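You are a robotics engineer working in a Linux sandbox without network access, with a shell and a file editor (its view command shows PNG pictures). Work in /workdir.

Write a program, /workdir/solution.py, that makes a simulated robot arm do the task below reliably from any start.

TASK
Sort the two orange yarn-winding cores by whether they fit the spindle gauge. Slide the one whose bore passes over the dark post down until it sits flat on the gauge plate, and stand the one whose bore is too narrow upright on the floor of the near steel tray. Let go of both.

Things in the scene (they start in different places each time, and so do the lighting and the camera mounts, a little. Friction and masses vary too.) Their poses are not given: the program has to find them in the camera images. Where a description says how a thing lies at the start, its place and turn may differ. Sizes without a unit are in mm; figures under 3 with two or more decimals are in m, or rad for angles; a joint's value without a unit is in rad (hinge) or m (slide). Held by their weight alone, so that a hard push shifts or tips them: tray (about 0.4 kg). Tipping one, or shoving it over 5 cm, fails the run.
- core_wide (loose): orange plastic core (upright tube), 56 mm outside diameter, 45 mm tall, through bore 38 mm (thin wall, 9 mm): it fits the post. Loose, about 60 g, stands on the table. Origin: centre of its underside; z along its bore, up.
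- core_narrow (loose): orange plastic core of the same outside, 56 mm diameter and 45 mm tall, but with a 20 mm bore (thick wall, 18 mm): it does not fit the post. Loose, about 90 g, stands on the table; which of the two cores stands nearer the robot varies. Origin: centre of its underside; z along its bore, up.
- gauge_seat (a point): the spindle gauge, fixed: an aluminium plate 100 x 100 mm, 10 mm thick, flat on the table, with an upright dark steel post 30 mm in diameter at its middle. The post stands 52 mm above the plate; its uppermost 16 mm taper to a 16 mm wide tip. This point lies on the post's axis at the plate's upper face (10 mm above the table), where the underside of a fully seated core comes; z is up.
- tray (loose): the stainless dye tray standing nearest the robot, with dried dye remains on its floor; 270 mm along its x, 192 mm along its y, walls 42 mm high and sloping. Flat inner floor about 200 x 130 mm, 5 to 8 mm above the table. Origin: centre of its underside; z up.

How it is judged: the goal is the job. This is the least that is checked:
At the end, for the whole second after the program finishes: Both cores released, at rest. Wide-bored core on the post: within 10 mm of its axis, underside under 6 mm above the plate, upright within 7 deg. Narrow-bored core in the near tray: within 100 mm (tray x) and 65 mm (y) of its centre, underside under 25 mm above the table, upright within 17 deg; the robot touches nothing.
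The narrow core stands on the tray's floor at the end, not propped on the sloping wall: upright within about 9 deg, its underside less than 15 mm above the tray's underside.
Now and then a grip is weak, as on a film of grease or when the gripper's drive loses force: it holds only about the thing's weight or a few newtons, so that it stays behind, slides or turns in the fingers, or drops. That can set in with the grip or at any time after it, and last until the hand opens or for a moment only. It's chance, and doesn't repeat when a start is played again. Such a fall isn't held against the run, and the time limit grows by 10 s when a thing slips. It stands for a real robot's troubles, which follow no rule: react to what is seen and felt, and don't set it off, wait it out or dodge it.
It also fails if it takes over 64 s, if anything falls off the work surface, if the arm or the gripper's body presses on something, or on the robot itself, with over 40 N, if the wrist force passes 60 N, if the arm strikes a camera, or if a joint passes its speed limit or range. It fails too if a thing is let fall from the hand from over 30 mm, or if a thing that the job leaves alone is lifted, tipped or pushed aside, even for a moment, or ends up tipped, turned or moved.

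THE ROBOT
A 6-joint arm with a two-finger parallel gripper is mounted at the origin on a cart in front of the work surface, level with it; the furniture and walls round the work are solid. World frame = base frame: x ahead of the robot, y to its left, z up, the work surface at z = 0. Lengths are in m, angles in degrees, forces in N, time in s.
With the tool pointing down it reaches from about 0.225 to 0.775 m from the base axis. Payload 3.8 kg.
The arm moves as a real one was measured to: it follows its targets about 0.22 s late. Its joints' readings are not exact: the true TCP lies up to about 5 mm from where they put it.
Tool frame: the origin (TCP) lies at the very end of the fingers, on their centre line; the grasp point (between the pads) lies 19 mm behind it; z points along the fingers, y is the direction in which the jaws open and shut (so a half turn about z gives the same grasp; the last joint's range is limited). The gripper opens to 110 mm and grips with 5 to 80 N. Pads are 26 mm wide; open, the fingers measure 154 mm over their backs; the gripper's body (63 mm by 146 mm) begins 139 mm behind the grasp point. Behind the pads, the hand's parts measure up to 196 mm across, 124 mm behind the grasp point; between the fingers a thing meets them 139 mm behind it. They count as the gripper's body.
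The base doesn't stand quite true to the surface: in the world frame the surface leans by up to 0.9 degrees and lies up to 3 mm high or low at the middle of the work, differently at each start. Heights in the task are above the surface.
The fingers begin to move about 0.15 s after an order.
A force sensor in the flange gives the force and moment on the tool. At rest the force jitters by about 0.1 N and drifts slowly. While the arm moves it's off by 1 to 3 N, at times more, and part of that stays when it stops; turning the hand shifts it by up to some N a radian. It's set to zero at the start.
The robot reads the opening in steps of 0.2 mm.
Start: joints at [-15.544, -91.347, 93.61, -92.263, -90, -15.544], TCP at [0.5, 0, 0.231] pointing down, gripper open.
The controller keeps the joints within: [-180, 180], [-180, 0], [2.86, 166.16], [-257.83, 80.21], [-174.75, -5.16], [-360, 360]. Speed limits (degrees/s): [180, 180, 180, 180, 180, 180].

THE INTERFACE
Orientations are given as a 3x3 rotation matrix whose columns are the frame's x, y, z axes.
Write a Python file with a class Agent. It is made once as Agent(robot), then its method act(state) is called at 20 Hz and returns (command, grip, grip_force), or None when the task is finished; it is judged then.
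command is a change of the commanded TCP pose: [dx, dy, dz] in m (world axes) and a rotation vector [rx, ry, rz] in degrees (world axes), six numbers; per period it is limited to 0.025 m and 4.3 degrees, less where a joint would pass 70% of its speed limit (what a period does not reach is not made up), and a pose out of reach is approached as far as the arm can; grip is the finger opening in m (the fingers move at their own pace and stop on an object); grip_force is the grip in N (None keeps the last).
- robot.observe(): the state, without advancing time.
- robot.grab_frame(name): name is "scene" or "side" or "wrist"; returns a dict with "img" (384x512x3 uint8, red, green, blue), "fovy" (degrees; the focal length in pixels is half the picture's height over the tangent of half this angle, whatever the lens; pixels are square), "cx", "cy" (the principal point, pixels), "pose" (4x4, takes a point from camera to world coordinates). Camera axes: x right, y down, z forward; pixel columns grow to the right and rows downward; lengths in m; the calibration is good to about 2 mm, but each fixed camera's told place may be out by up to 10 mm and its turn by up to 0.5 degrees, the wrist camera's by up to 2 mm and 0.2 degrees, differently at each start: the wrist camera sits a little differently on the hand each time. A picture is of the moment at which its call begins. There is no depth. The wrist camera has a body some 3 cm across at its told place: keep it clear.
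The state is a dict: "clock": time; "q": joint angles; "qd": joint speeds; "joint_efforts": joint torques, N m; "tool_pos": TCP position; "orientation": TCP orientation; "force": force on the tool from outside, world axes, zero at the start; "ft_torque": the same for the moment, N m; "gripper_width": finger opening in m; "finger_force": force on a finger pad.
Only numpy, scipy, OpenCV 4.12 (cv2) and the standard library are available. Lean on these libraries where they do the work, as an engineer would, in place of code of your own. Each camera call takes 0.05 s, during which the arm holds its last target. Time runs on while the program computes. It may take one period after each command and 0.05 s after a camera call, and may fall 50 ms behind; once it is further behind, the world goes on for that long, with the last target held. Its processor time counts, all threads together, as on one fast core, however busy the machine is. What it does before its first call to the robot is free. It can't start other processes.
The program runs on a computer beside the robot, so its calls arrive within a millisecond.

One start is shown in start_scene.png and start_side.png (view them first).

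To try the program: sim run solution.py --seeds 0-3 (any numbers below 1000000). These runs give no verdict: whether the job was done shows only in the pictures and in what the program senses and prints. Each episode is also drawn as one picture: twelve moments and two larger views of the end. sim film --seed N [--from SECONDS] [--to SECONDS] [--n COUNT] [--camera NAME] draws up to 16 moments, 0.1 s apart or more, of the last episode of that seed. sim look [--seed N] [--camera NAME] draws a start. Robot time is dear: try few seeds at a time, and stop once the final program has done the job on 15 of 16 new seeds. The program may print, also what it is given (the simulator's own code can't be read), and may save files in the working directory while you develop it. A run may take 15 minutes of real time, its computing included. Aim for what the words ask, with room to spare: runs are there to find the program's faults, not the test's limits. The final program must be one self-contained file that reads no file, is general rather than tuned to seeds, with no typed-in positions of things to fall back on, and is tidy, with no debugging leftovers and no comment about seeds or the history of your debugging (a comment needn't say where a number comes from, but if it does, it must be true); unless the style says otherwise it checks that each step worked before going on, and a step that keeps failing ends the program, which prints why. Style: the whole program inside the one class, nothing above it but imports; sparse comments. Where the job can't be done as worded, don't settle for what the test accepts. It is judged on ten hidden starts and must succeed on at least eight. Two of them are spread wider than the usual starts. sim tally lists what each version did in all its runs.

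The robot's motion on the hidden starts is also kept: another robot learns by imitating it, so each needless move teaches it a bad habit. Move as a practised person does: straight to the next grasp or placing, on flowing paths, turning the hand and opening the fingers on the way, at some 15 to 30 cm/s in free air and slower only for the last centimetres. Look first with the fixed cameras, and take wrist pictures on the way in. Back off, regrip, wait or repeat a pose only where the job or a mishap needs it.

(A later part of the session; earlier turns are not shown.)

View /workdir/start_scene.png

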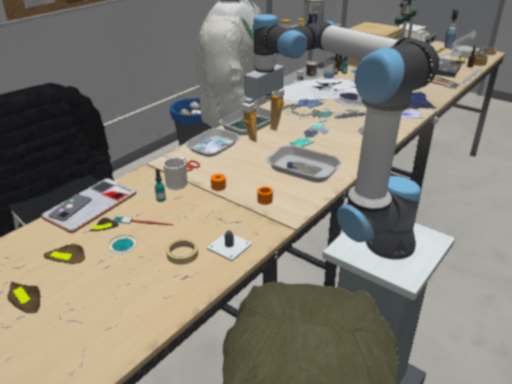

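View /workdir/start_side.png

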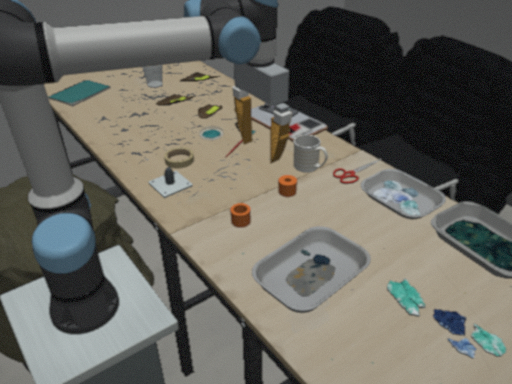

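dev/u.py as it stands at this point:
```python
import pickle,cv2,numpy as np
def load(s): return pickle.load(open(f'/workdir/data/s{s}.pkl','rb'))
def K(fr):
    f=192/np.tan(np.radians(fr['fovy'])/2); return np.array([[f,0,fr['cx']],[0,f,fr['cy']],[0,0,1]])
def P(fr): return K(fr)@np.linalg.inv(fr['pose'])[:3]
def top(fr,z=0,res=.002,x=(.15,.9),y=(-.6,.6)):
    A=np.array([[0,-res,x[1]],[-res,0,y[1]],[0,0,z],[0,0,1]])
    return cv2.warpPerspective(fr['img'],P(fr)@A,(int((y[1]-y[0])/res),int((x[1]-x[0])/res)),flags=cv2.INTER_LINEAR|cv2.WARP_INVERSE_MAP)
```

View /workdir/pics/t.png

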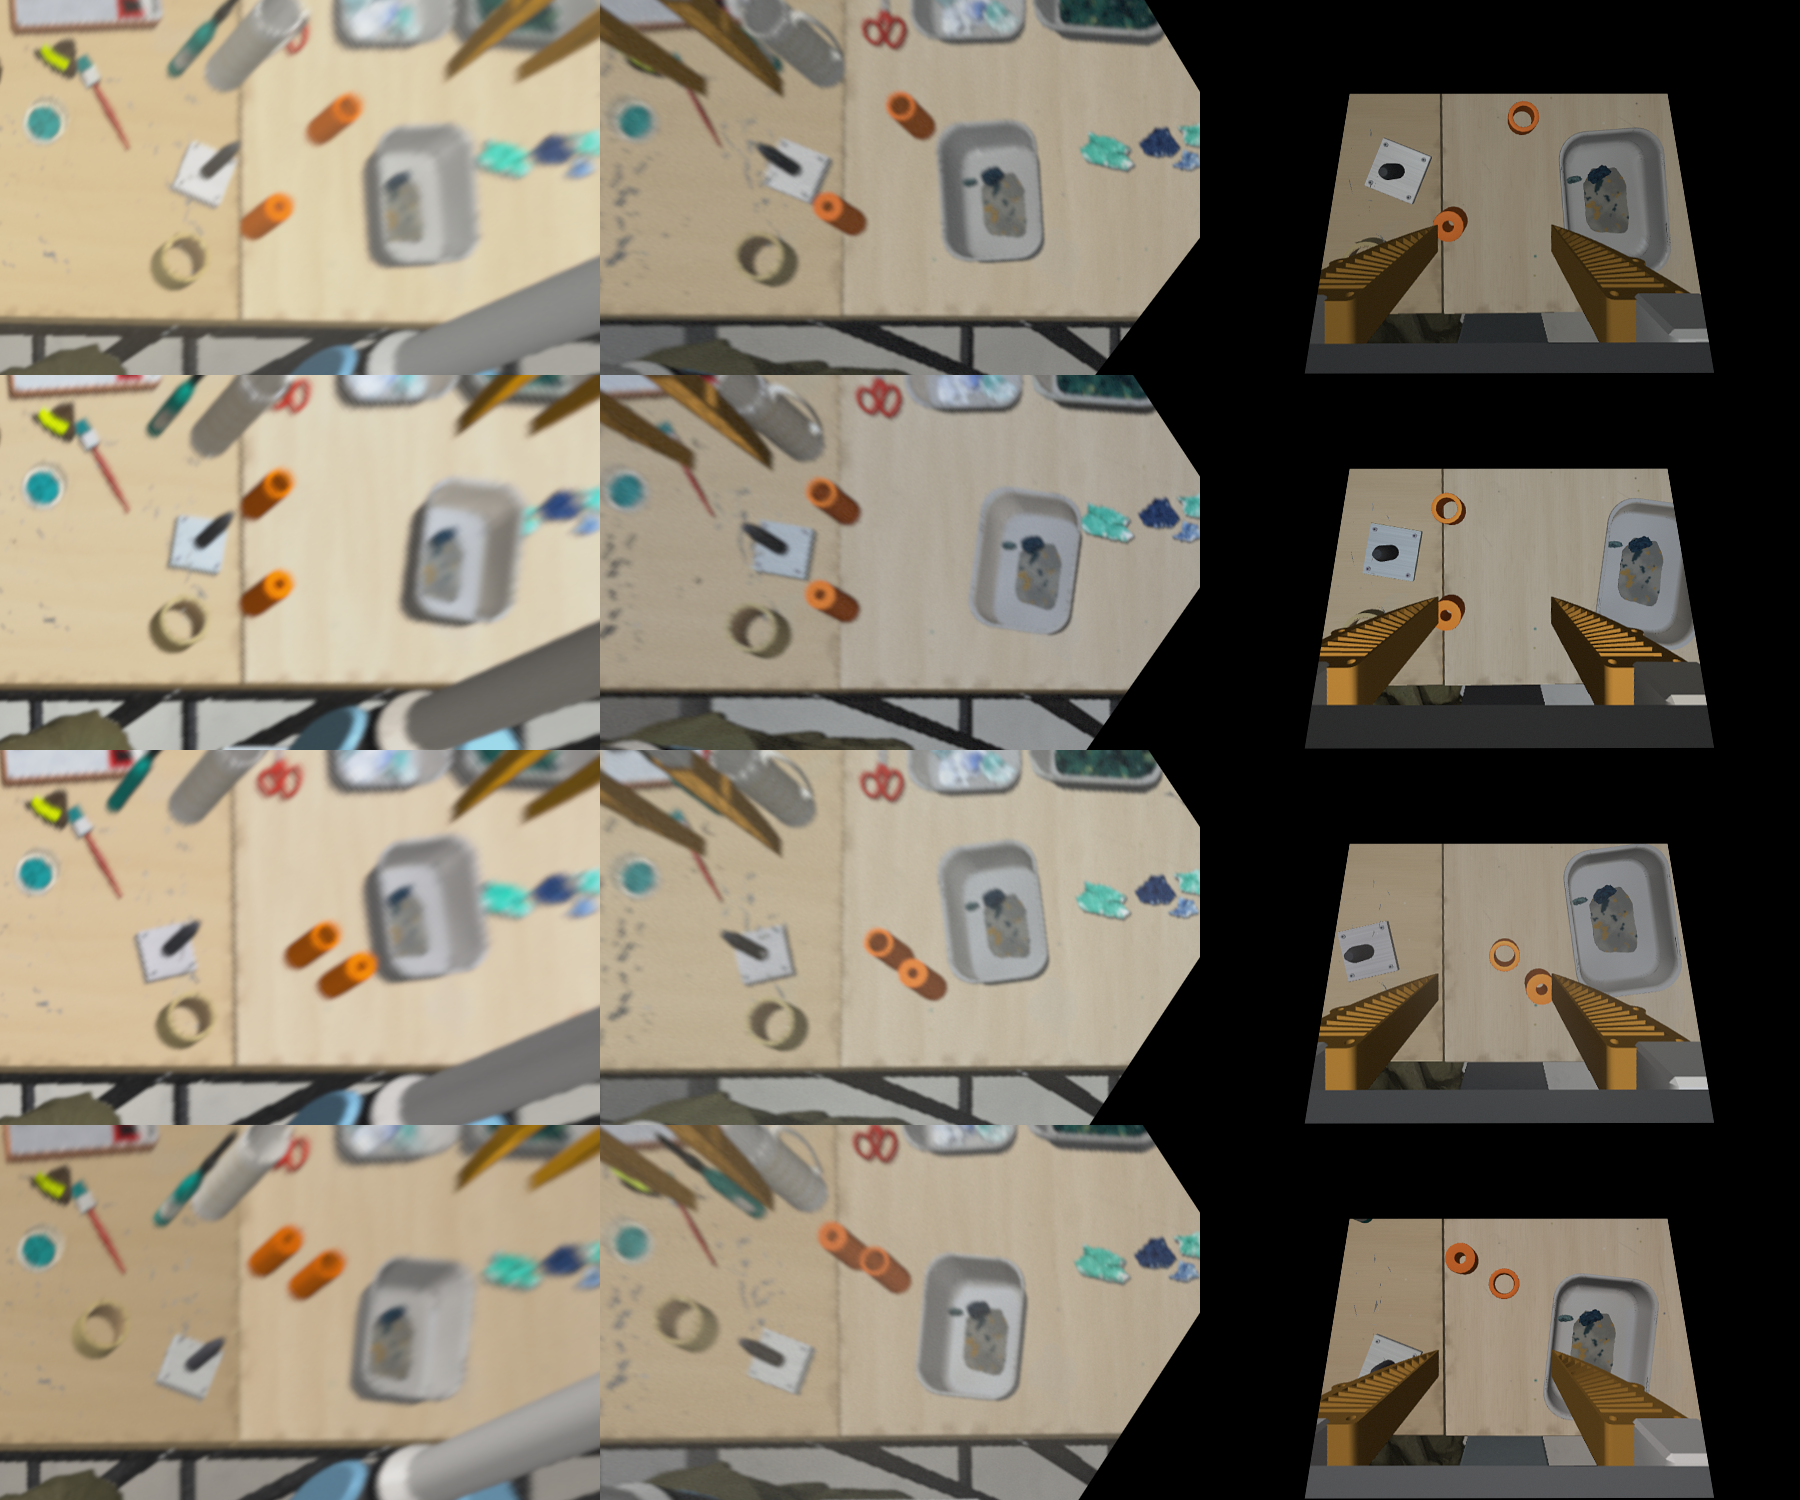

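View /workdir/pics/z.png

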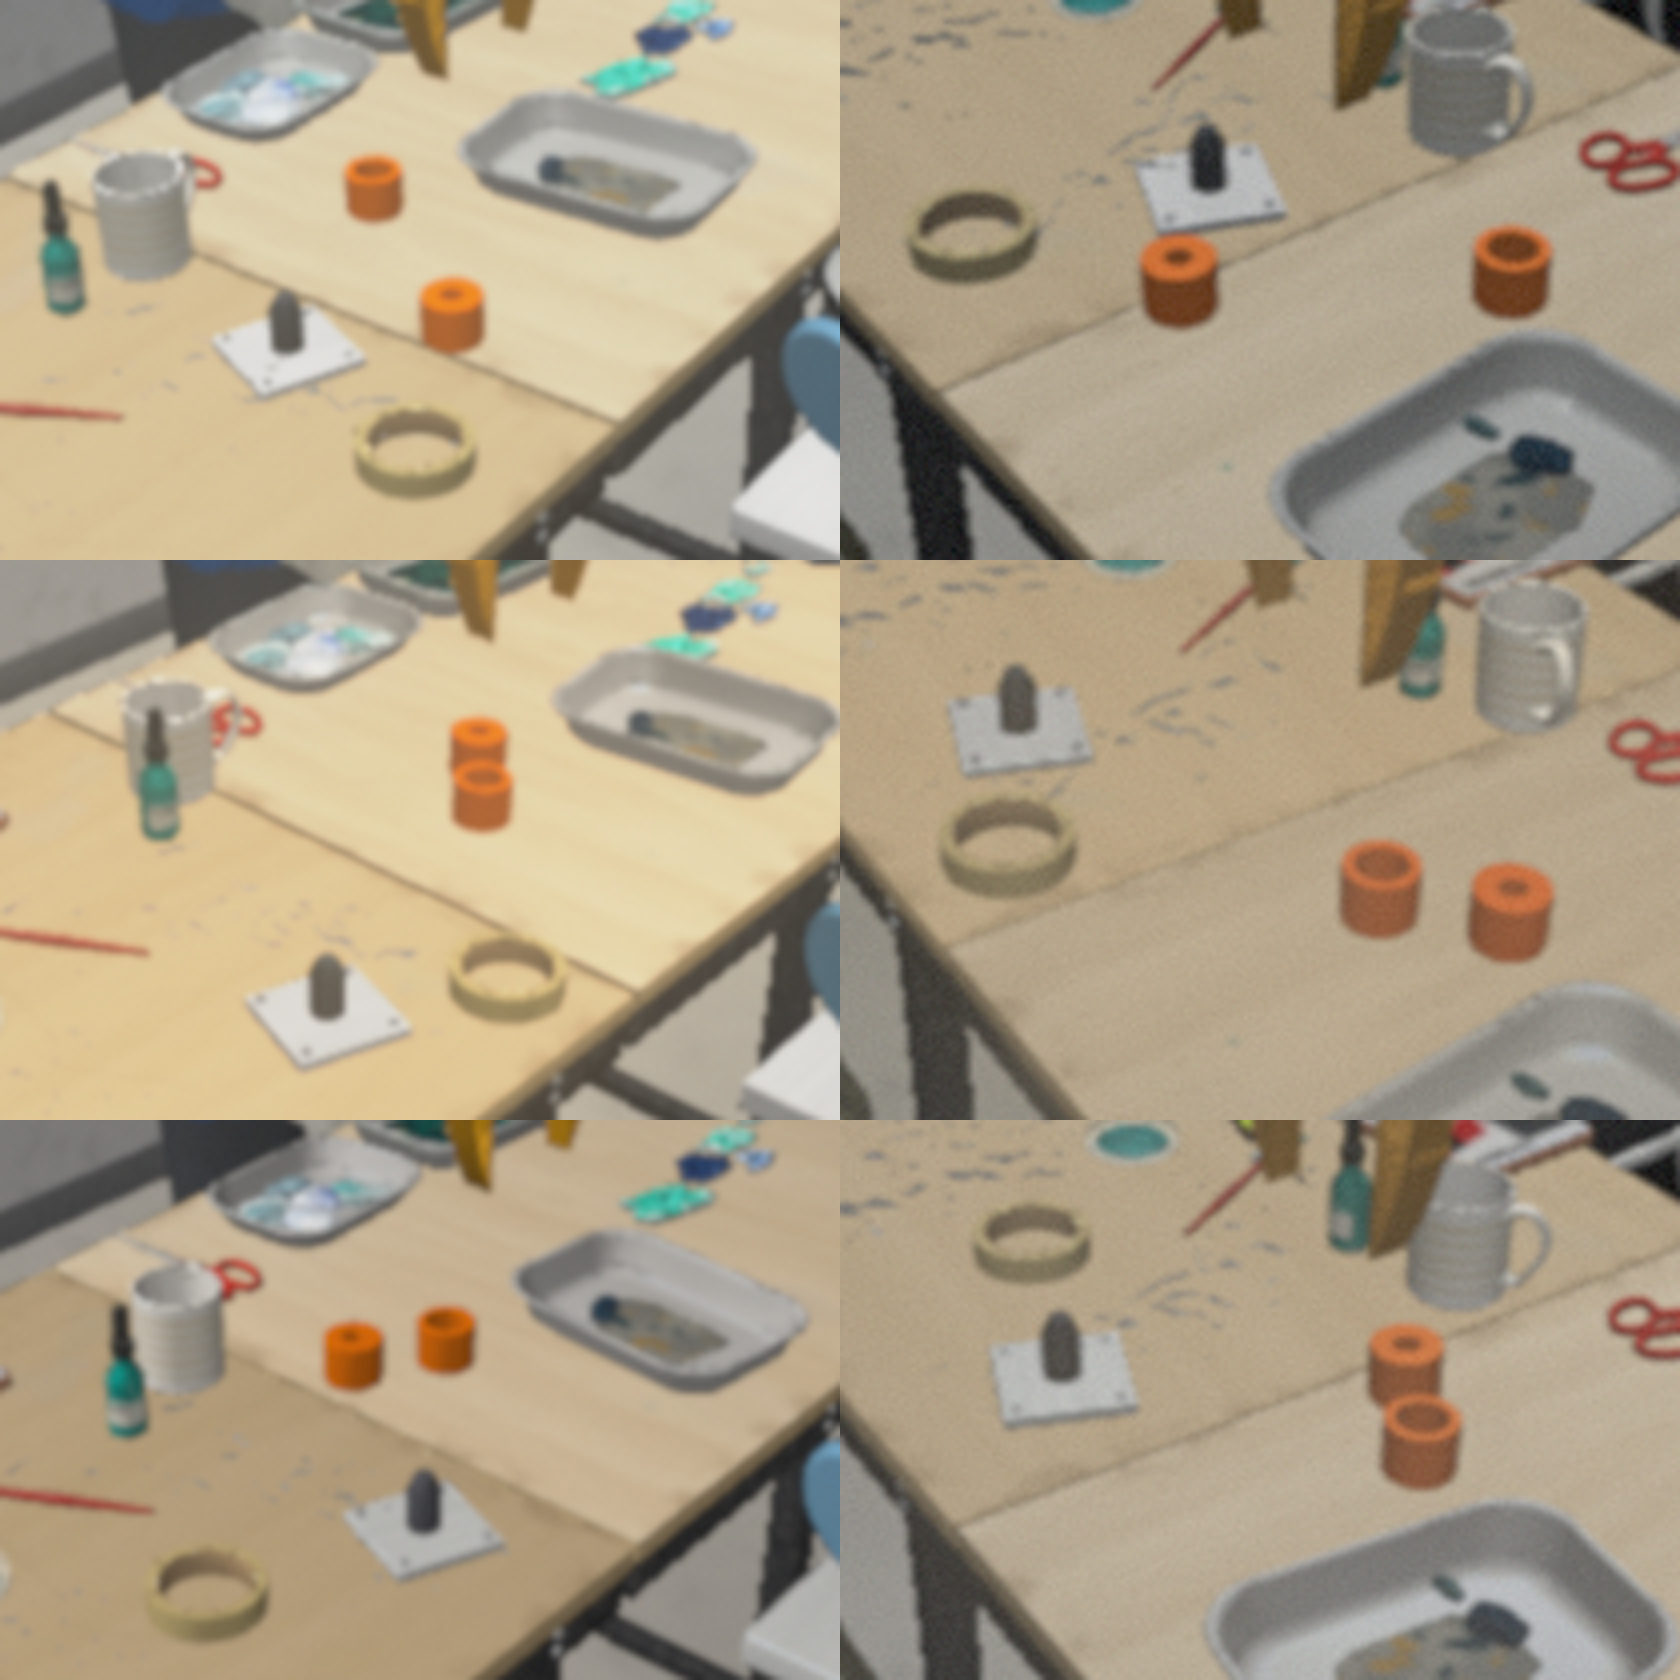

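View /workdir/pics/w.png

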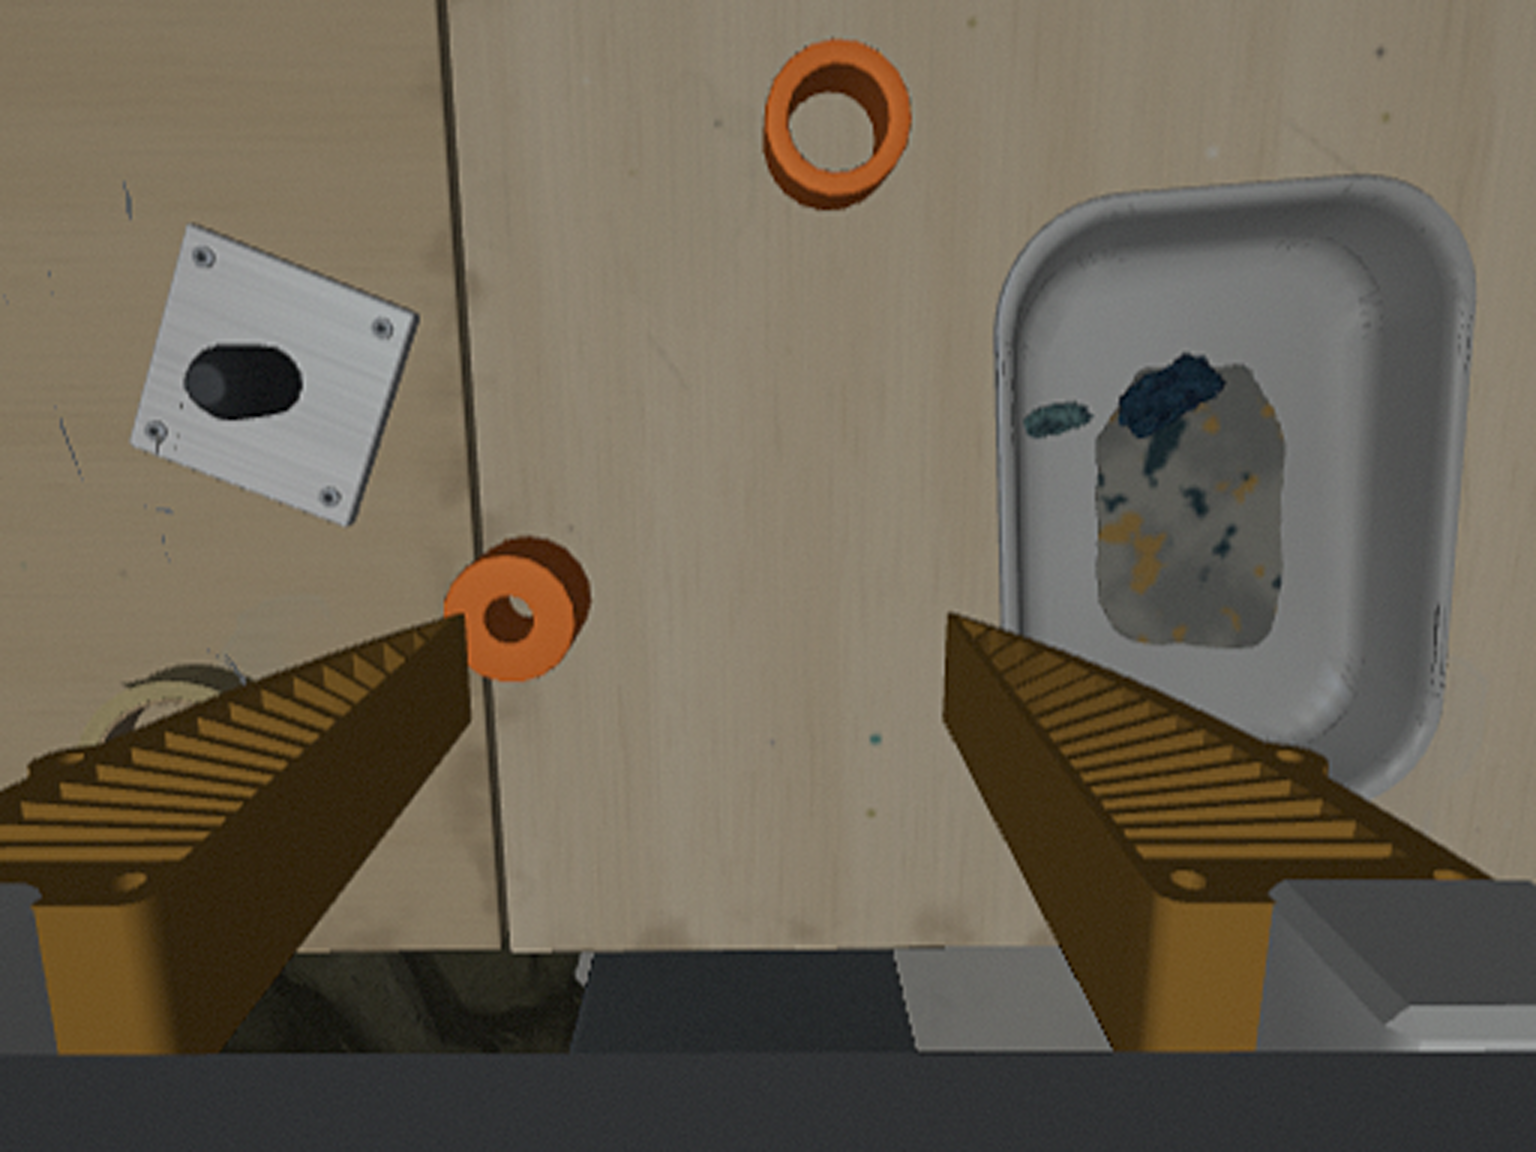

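```bash
cd /workdir; python3 - <<'E'
import sys; sys.path.insert(0,'dev')
from u import *
def feats(img):
    f=cv2.GaussianBlur(img,(3,3),0).astype(np.float32)
    r,g,b=cv2.split(f)
    return (r-b)/(r+8),(r-g)/(r-b+8)
rows=[]
for s in (0,7,8,10):
    d=load(s)
    row=[]
    for n in ('scene','side','wrist'):
        S,H=feats(d[n]['img'])
        row.append(cv2.applyColorMap(np.clip(S*255,0,255).astype(np.uint8),cv2.COLORMAP_TURBO))
    rows.append(np.hstack(row))
cv2.imwrite('pics/t.png',np.vstack(rows))
np.set_printoptions(precision=2,suppress=True)
for s in range(12):
    d=load(s);o=[]
    for n in ('scene','side','wrist'):
        S,H=feats(d[n]['img'])
        t=top(dict(d[n],img=S),x=(.3,.7),y=(-.3,.3)); v=top(dict(d[n],img=H),x=(.3,.7),y=(-.3,.3))
        t2=top(dict(d[n],img=S),x=(.3,.7),y=(.2,.4))
        m=t>.55
        o.append((n,np.array([np.median(t),np.median(t2),np.percentile(t,5)]),np.percentile(t[m],[20,80]),np.percentile(v[m],[5,50,95])))
    print(s,*[x for a in o for x in a])
E
```

View /workdir/pics/t.png

```text
0 scene [0.21 0.29 0.03] [0.64 0.74] [0.49 0.55 0.56] side [ 0.18  0.23 -0.01] [0.65 0.69] [0.54 0.56 0.59] wrist [ 0.2   0.25 -0.01] [0.63 0.66] [0.3  0.32 0.57]
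1 scene [0.28 0.34 0.09] [0.71 0.89] [0.49 0.51 0.52] side [0.23 0.28 0.04] [0.66 0.69] [0.56 0.57 0.6 ] wrist [0.26 0.29 0.03] [0.62 0.67] [0.35 0.37 0.59]
2 scene [0.23 0.31 0.01] [0.74 0.92] [0.49 0.51 0.52] side [ 0.18  0.23 -0.02] [0.66 0.69] [0.56 0.57 0.59] wrist [ 0.18  0.27 -0.05] [0.63 0.67] [0.29 0.34 0.56]
3 scene [0.22 0.29 0.01] [0.72 0.91] [0.49 0.51 0.52] side [0.19 0.24 0.  ] [0.65 0.71] [0.56 0.59 0.62] wrist [0.23 0.27 0.02] [0.62 0.66] [0.3  0.33 0.59]
4 scene [ 0.19  0.26 -0.01] [0.6  0.79] [0.47 0.56 0.58] side [ 0.15  0.21 -0.04] [0.59 0.65] [0.57 0.58 0.59] wrist [ 0.18  0.23 -0.03] [0.59 0.66] [0.32 0.36 0.51]
5 scene [ 0.17  0.24 -0.04] [0.75 0.9 ] [0.43 0.51 0.53] side [ 0.12  0.18 -0.09] [0.65 0.69] [0.54 0.57 0.59] wrist [ 0.15  0.2  -0.08] [0.64 0.67] [0.32 0.35 0.5 ]
6 scene [0.21 0.28 0.01] [0.63 0.82] [0.47 0.52 0.55] side [ 0.15  0.2  -0.05] [0.65 0.69] [0.53 0.54 0.55] wrist [ 0.19  0.24 -0.05] [0.63 0.66] [0.32 0.34 0.51]
7 scene [0.21 0.27 0.01] [0.63 0.74] [0.47 0.54 0.56] side [ 0.16  0.21 -0.03] [0.56 0.61] [0.52 0.53 0.56] wrist [ 0.19  0.24 -0.02] [0.64 0.67] [0.29 0.33 0.39]
8 scene [0.19 0.26 0.15] [0.62 0.77] [0.41 0.54 0.56] side [0.18 0.21 0.01] [0.58 0.64] [0.55 0.57 0.58] wrist [ 0.17  0.22 -0.07] [0.65 0.68] [0.32 0.36 0.46]
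9 scene [ 0.19  0.26 -0.02] [0.73 0.9 ] [0.45 0.51 0.53] side [ 0.16  0.21 -0.03] [0.58 0.63] [0.54 0.55 0.57] wrist [ 0.18  0.22 -0.03] [0.59 0.65] [0.32 0.37 0.49]
10 scene [0.26 0.32 0.11] [0.64 0.73] [0.52 0.57 0.58] side [0.23 0.27 0.06] [0.56 0.62] [0.59 0.6  0.62] wrist [0.27 0.3  0.02] [0.66 0.68] [0.32 0.35 0.58]
11 scene [0.25 0.31 0.02] [0.72 0.9 ] [0.51 0.52 0.54] side [ 0.19  0.24 -0.01] [0.56 0.61] [0.58 0.59 0.6 ] wrist [0.22 0.27 0.01] [0.65 0.67] [0.33 0.36 0.59]
<stdin>:6: RuntimeWarning: divide by zero encountered in divide
<stdin>:6: RuntimeWarning: invalid value encountered in divide
```

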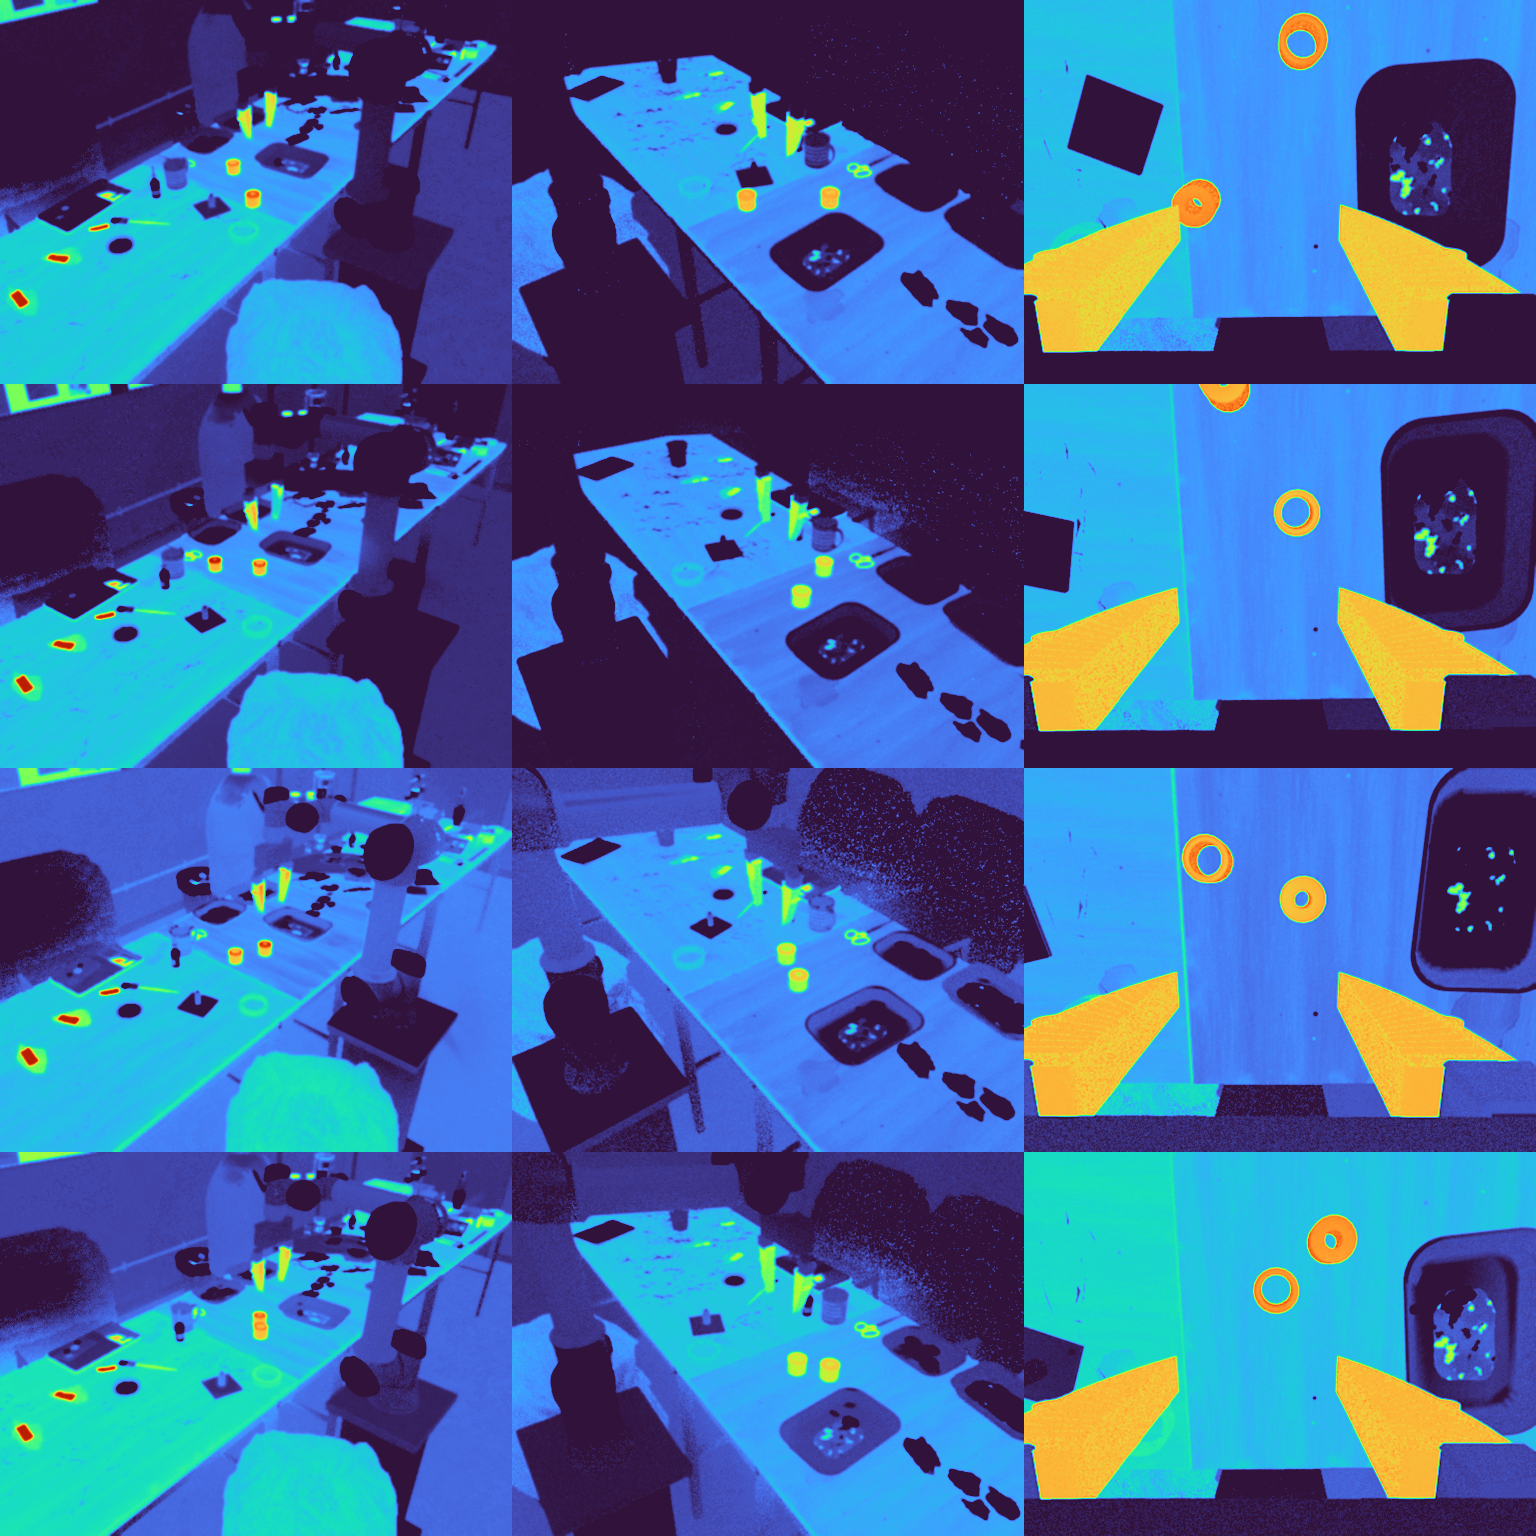

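```bash
cd /workdir; cat > dev/per.py <<'E'
from types import SimpleNamespace

import cv2
import numpy as np
from scipy import ndimage
from scipy.optimize import least_squares
from scipy.spatial.transform import Rotation


class Agent:
    CORE_R, CORE_H = 0.028, 0.045
    PLATE_H, POST_TOP = 0.010, 0.062
    TRAY_SIZE, TRAY_H, TRAY_FLOOR = (0.270, 0.192), 0.042, 0.0065
    CELL, CORNER, CELLS = 0.004, np.array([0.12, -0.76]), (200, 380)
    UP = np.array([0.0, 0.0, 1.0])

    def __init__(self, robot):
        cv2.setNumThreads(1)
        self.robot = robot
        self.cells = self.CORNER + self.CELL * np.moveaxis(np.indices(self.CELLS), 0, -1)

    def picture(self, name):
        state = self.robot.observe()
        frame = self.robot.grab_frame(name)
        img = frame["img"].astype(np.float32)
        f = img.shape[0] / 2 / np.tan(np.radians(frame["fovy"]) / 2)
        K = np.array([[f, 0, frame["cx"]], [0, f, frame["cy"]], [0, 0, 1]])
        view = SimpleNamespace(P=K @ np.linalg.inv(frame["pose"])[:3], img=img, eye=frame["pose"][:3,3],
                               tcp=state["tool_pos"], turn=state["orientation"])
        red, green, blue = cv2.split(cv2.GaussianBlur(img, (3, 3), 0.6))
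        view.value = np.maximum(red, blue)
        view.warmth = red - blue
        view.orange = (view.warmth > 0.48 * (red + 8)) & (red - green > 0.2 * view.warmth)
        return view

    @staticmethod
    def project(P, points):
        pixels = points @ P[:, :3].T + P[:, 3]
        return pixels[..., :2] / pixels[..., 2:]

    def plan_view(self, view, image, z):
        lift = np.array([[0, self.CELL, self.CORNER[0]], [self.CELL, 0, self.CORNER[1]], [0, 0, z], [0, 0, 1]])
        return cv2.warpPerspective(image.astype(np.float32), view.P @ lift, self.CELLS[::-1],
                                   flags=cv2.INTER_LINEAR | cv2.WARP_INVERSE_MAP)

    def disc_mean(self, view, image, z, outer, inner=-1.0):
        n = int(outer / self.CELL)
        radius = self.CELL * np.hypot(*np.mgrid[-n:n + 1, -n:n + 1])
        disc = ((radius <= outer) & (radius > inner)).astype(np.float32)
        return cv2.filter2D(self.plan_view(view, image, z), -1, disc / disc.sum())

    def distance_map(self, xy):
        return np.linalg.norm(self.cells - xy[:2], axis=-1)

    def peak(self, scores, allowed):
        joint = np.where(allowed, sum(cv2.GaussianBlur(s, None, 2) for s in scores), -1)
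        near = allowed & (self.distance_map(self.cells.reshape(-1, 2)[joint.argmax()]) < 0.026)
        spots, heights = [], []
        for score in scores:
            heights.append(score[near].max())
            spots.append(self.cells[near & (score >= heights[-1] - 0.03)].mean(0))
        return np.array(spots), np.array(heights)

    def core_scores(self, views, floor=0.0):
        return [np.mean([self.disc_mean(v, v.orange, floor + z, self.CORE_R) for z in (0, self.CORE_H)], 0) for v in views]

    def survey(self):
        views = [self.picture(name) for name in ("scene", "side")]
        reach = (self.distance_map(np.zeros(2)) < 0.82) & (self.distance_map(np.zeros(2)) > 0.2)
        for v in views:
            warmth, value = (self.plan_view(v, image, 0)[reach] for image in (v.warmth, v.value))
            wood = warmth > 0.12 * value + 1
            v.table_value = np.median(value[wood])
            v.grey = np.clip((0.8 - v.warmth / np.median(warmth[wood])) / 0.3, 0, 1)
            v.dark = np.clip((0.72 - v.value / v.table_value) / 0.2, 0, 1) * ~v.orange
        scores = self.core_scores(views)
        a, ha = self.peak(scores, reach)
        b, hb = self.peak(scores, reach & (self.distance_map(a.mean(0)) > 0.05))
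        scores=[]
        for v in views:
            post = np.mean([self.disc_mean(v, v.dark, z, 0.013) for z in (0.012, 0.03, 0.046)], 0)
            plate = self.disc_mean(v, (v.value>0.7*v.table_value)*(v.warmth<0.6*np.median(self.plan_view(v,v.warmth/v.value.clip(1),0)[reach])*v.value+8), self.PLATE_H, 0.048, 0.024)
            scores.append(post * plate)
        g, hg = self.peak(scores, reach)
        self.dbg=scores
        self.views=views
        print(ha.round(2),hb.round(2),hg.round(2),[((p[0]-p[1])*1000).round(0) for p in (a,b,g)],[p.mean(0).round(3) for p in (a,b,g)], 'next',self.peak(scores,reach&(self.distance_map(g.mean(0))>.07))[1].round(2))
E
cat >> dev/u.py <<'E'
class Fake:
    def __init__(s,d): s.d=d
    def observe(s): return s.d['state']
    def grab_frame(s,n): return s.d[n]
E
python3 - <<'E'
import sys,time; sys.path.insert(0,'dev')
from u import *; from per import Agent
rows=[]
for s in range(12):
    a=Agent(Fake(load(s))); t=time.time(); a.survey()
    if s in (0,1,8,10,11): rows.append(np.hstack([np.dstack([a.plan_view(v,v.grey,.042),a.plan_view(v,v.orange,.042),a.plan_view(v,v.dark,.042)])[::-1,::-1] for v in a.views]+[np.dstack([a.dbg[0],a.dbg[1],a.dbg[1]])[::-1,::-1]]))
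print(time.time()-t)
cv2.imwrite('pics/t.png',cv2.resize(np.vstack(rows)*255,None,fx=1.5,fy=1.5))
E
```

View /workdir/pics/t.png

```text
[0.88 0.86] [0.82 0.84] [0.79 0.83] [array([-8., -1.]), array([-10.,   6.]), array([-7., -6.])] [array([0.452, 0.096]), array([ 0.643, -0.041]), array([0.552, 0.199])] next [0.17 0.72]
[0.88 0.88] [0.9  0.86] [0.74 0.59] [array([-0., 28.]), array([-1., 30.]), array([-10.,  14.])] [array([ 0.561, -0.105]), array([0.689, 0.006]), array([0.159, 0.125])] next [0.81 0.82]
[0.89 0.86] [0.88 0.87] [0.83 0.85] [array([-26.,  12.]), array([-29.,   9.]), array([-27.,  -3.])] [array([0.49 , 0.049]), array([0.602, 0.093]), array([0.556, 0.256])] next [0.52 0.65]
[0.89 0.84] [0.86 0.84] [0.83 0.81] [array([9., 6.]), array([10.,  1.]), array([ 8., 12.])] [array([ 0.563, -0.073]), array([0.717, 0.028]), array([0.522, 0.258])] next [0.72 0.5 ]
[0.78 0.75] [0.81 0.73] [0.81 0.82] [array([8., 0.]), array([  7., -10.]), array([ 4., -8.])] [array([ 0.686, -0.046]), array([ 0.424, -0.018]), array([0.37, 0.23])] next [0.48 0.58]
[0.89 0.86] [0.87 0.85] [0.82 0.84] [array([ 10., -13.]), array([  9., -13.]), array([  7., -19.])] [array([0.438, 0.102]), array([0.632, 0.102]), array([0.553, 0.218])] next [0.65 0.61]
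[0.85 0.85] [0.85 0.87] [0.75 0.67] [array([  4., -12.]), array([  7., -22.]), array([ 5., -9.])] [array([0.734, 0.054]), array([0.472, 0.029]), array([0.169, 0.117])] next [0.83 0.83]
[0.81 0.78] [0.83 0.75] [0.82 0.82] [array([-13.,  -4.]), array([-13., -10.]), array([-11., -20.])] [array([ 0.547, -0.028]), array([0.699, 0.055]), array([0.504, 0.326])] next [0.45 0.55]
[0.83 0.78] [0.84 0.62] [0.82 0.8 ] [array([ 17., -13.]), array([ 18., -15.]), array([14., -8.])] [array([0.61 , 0.056]), array([ 0.563, -0.062]), array([0.521, 0.344])] next [0.37 0.73]
[0.9  0.89] [0.84 0.9 ] [0.82 0.82] [array([ -7., -10.]), array([12., 18.]), array([4., 6.])] [array([ 0.434, -0.058]), array([ 0.483, -0.003]), array([0.49 , 0.271])] next [0.64 0.58]
[0.99 0.86] [0.96 0.83] [0.78 0.79] [array([-13.,  -2.]), array([  6., -24.]), array([  0., -32.])] [array([ 0.597, -0.065]), array([ 0.55 , -0.007]), array([0.444, 0.33 ])] next [0.46 0.67]
[0.9  0.91] [0.88 0.86] [0.83 0.79] [array([-9.,  3.]), array([-20., -15.]), array([-12., -10.])] [array([0.627, 0.077]), array([0.586, 0.008]), array([0.42 , 0.231])] next [0.4  0.63]
0.04162478446960449
[ WARN:0@0.830] global loadsave.cpp:1063 imwrite_ Unsupported depth image for selected encoder is fallbacked to CV_8U.
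```

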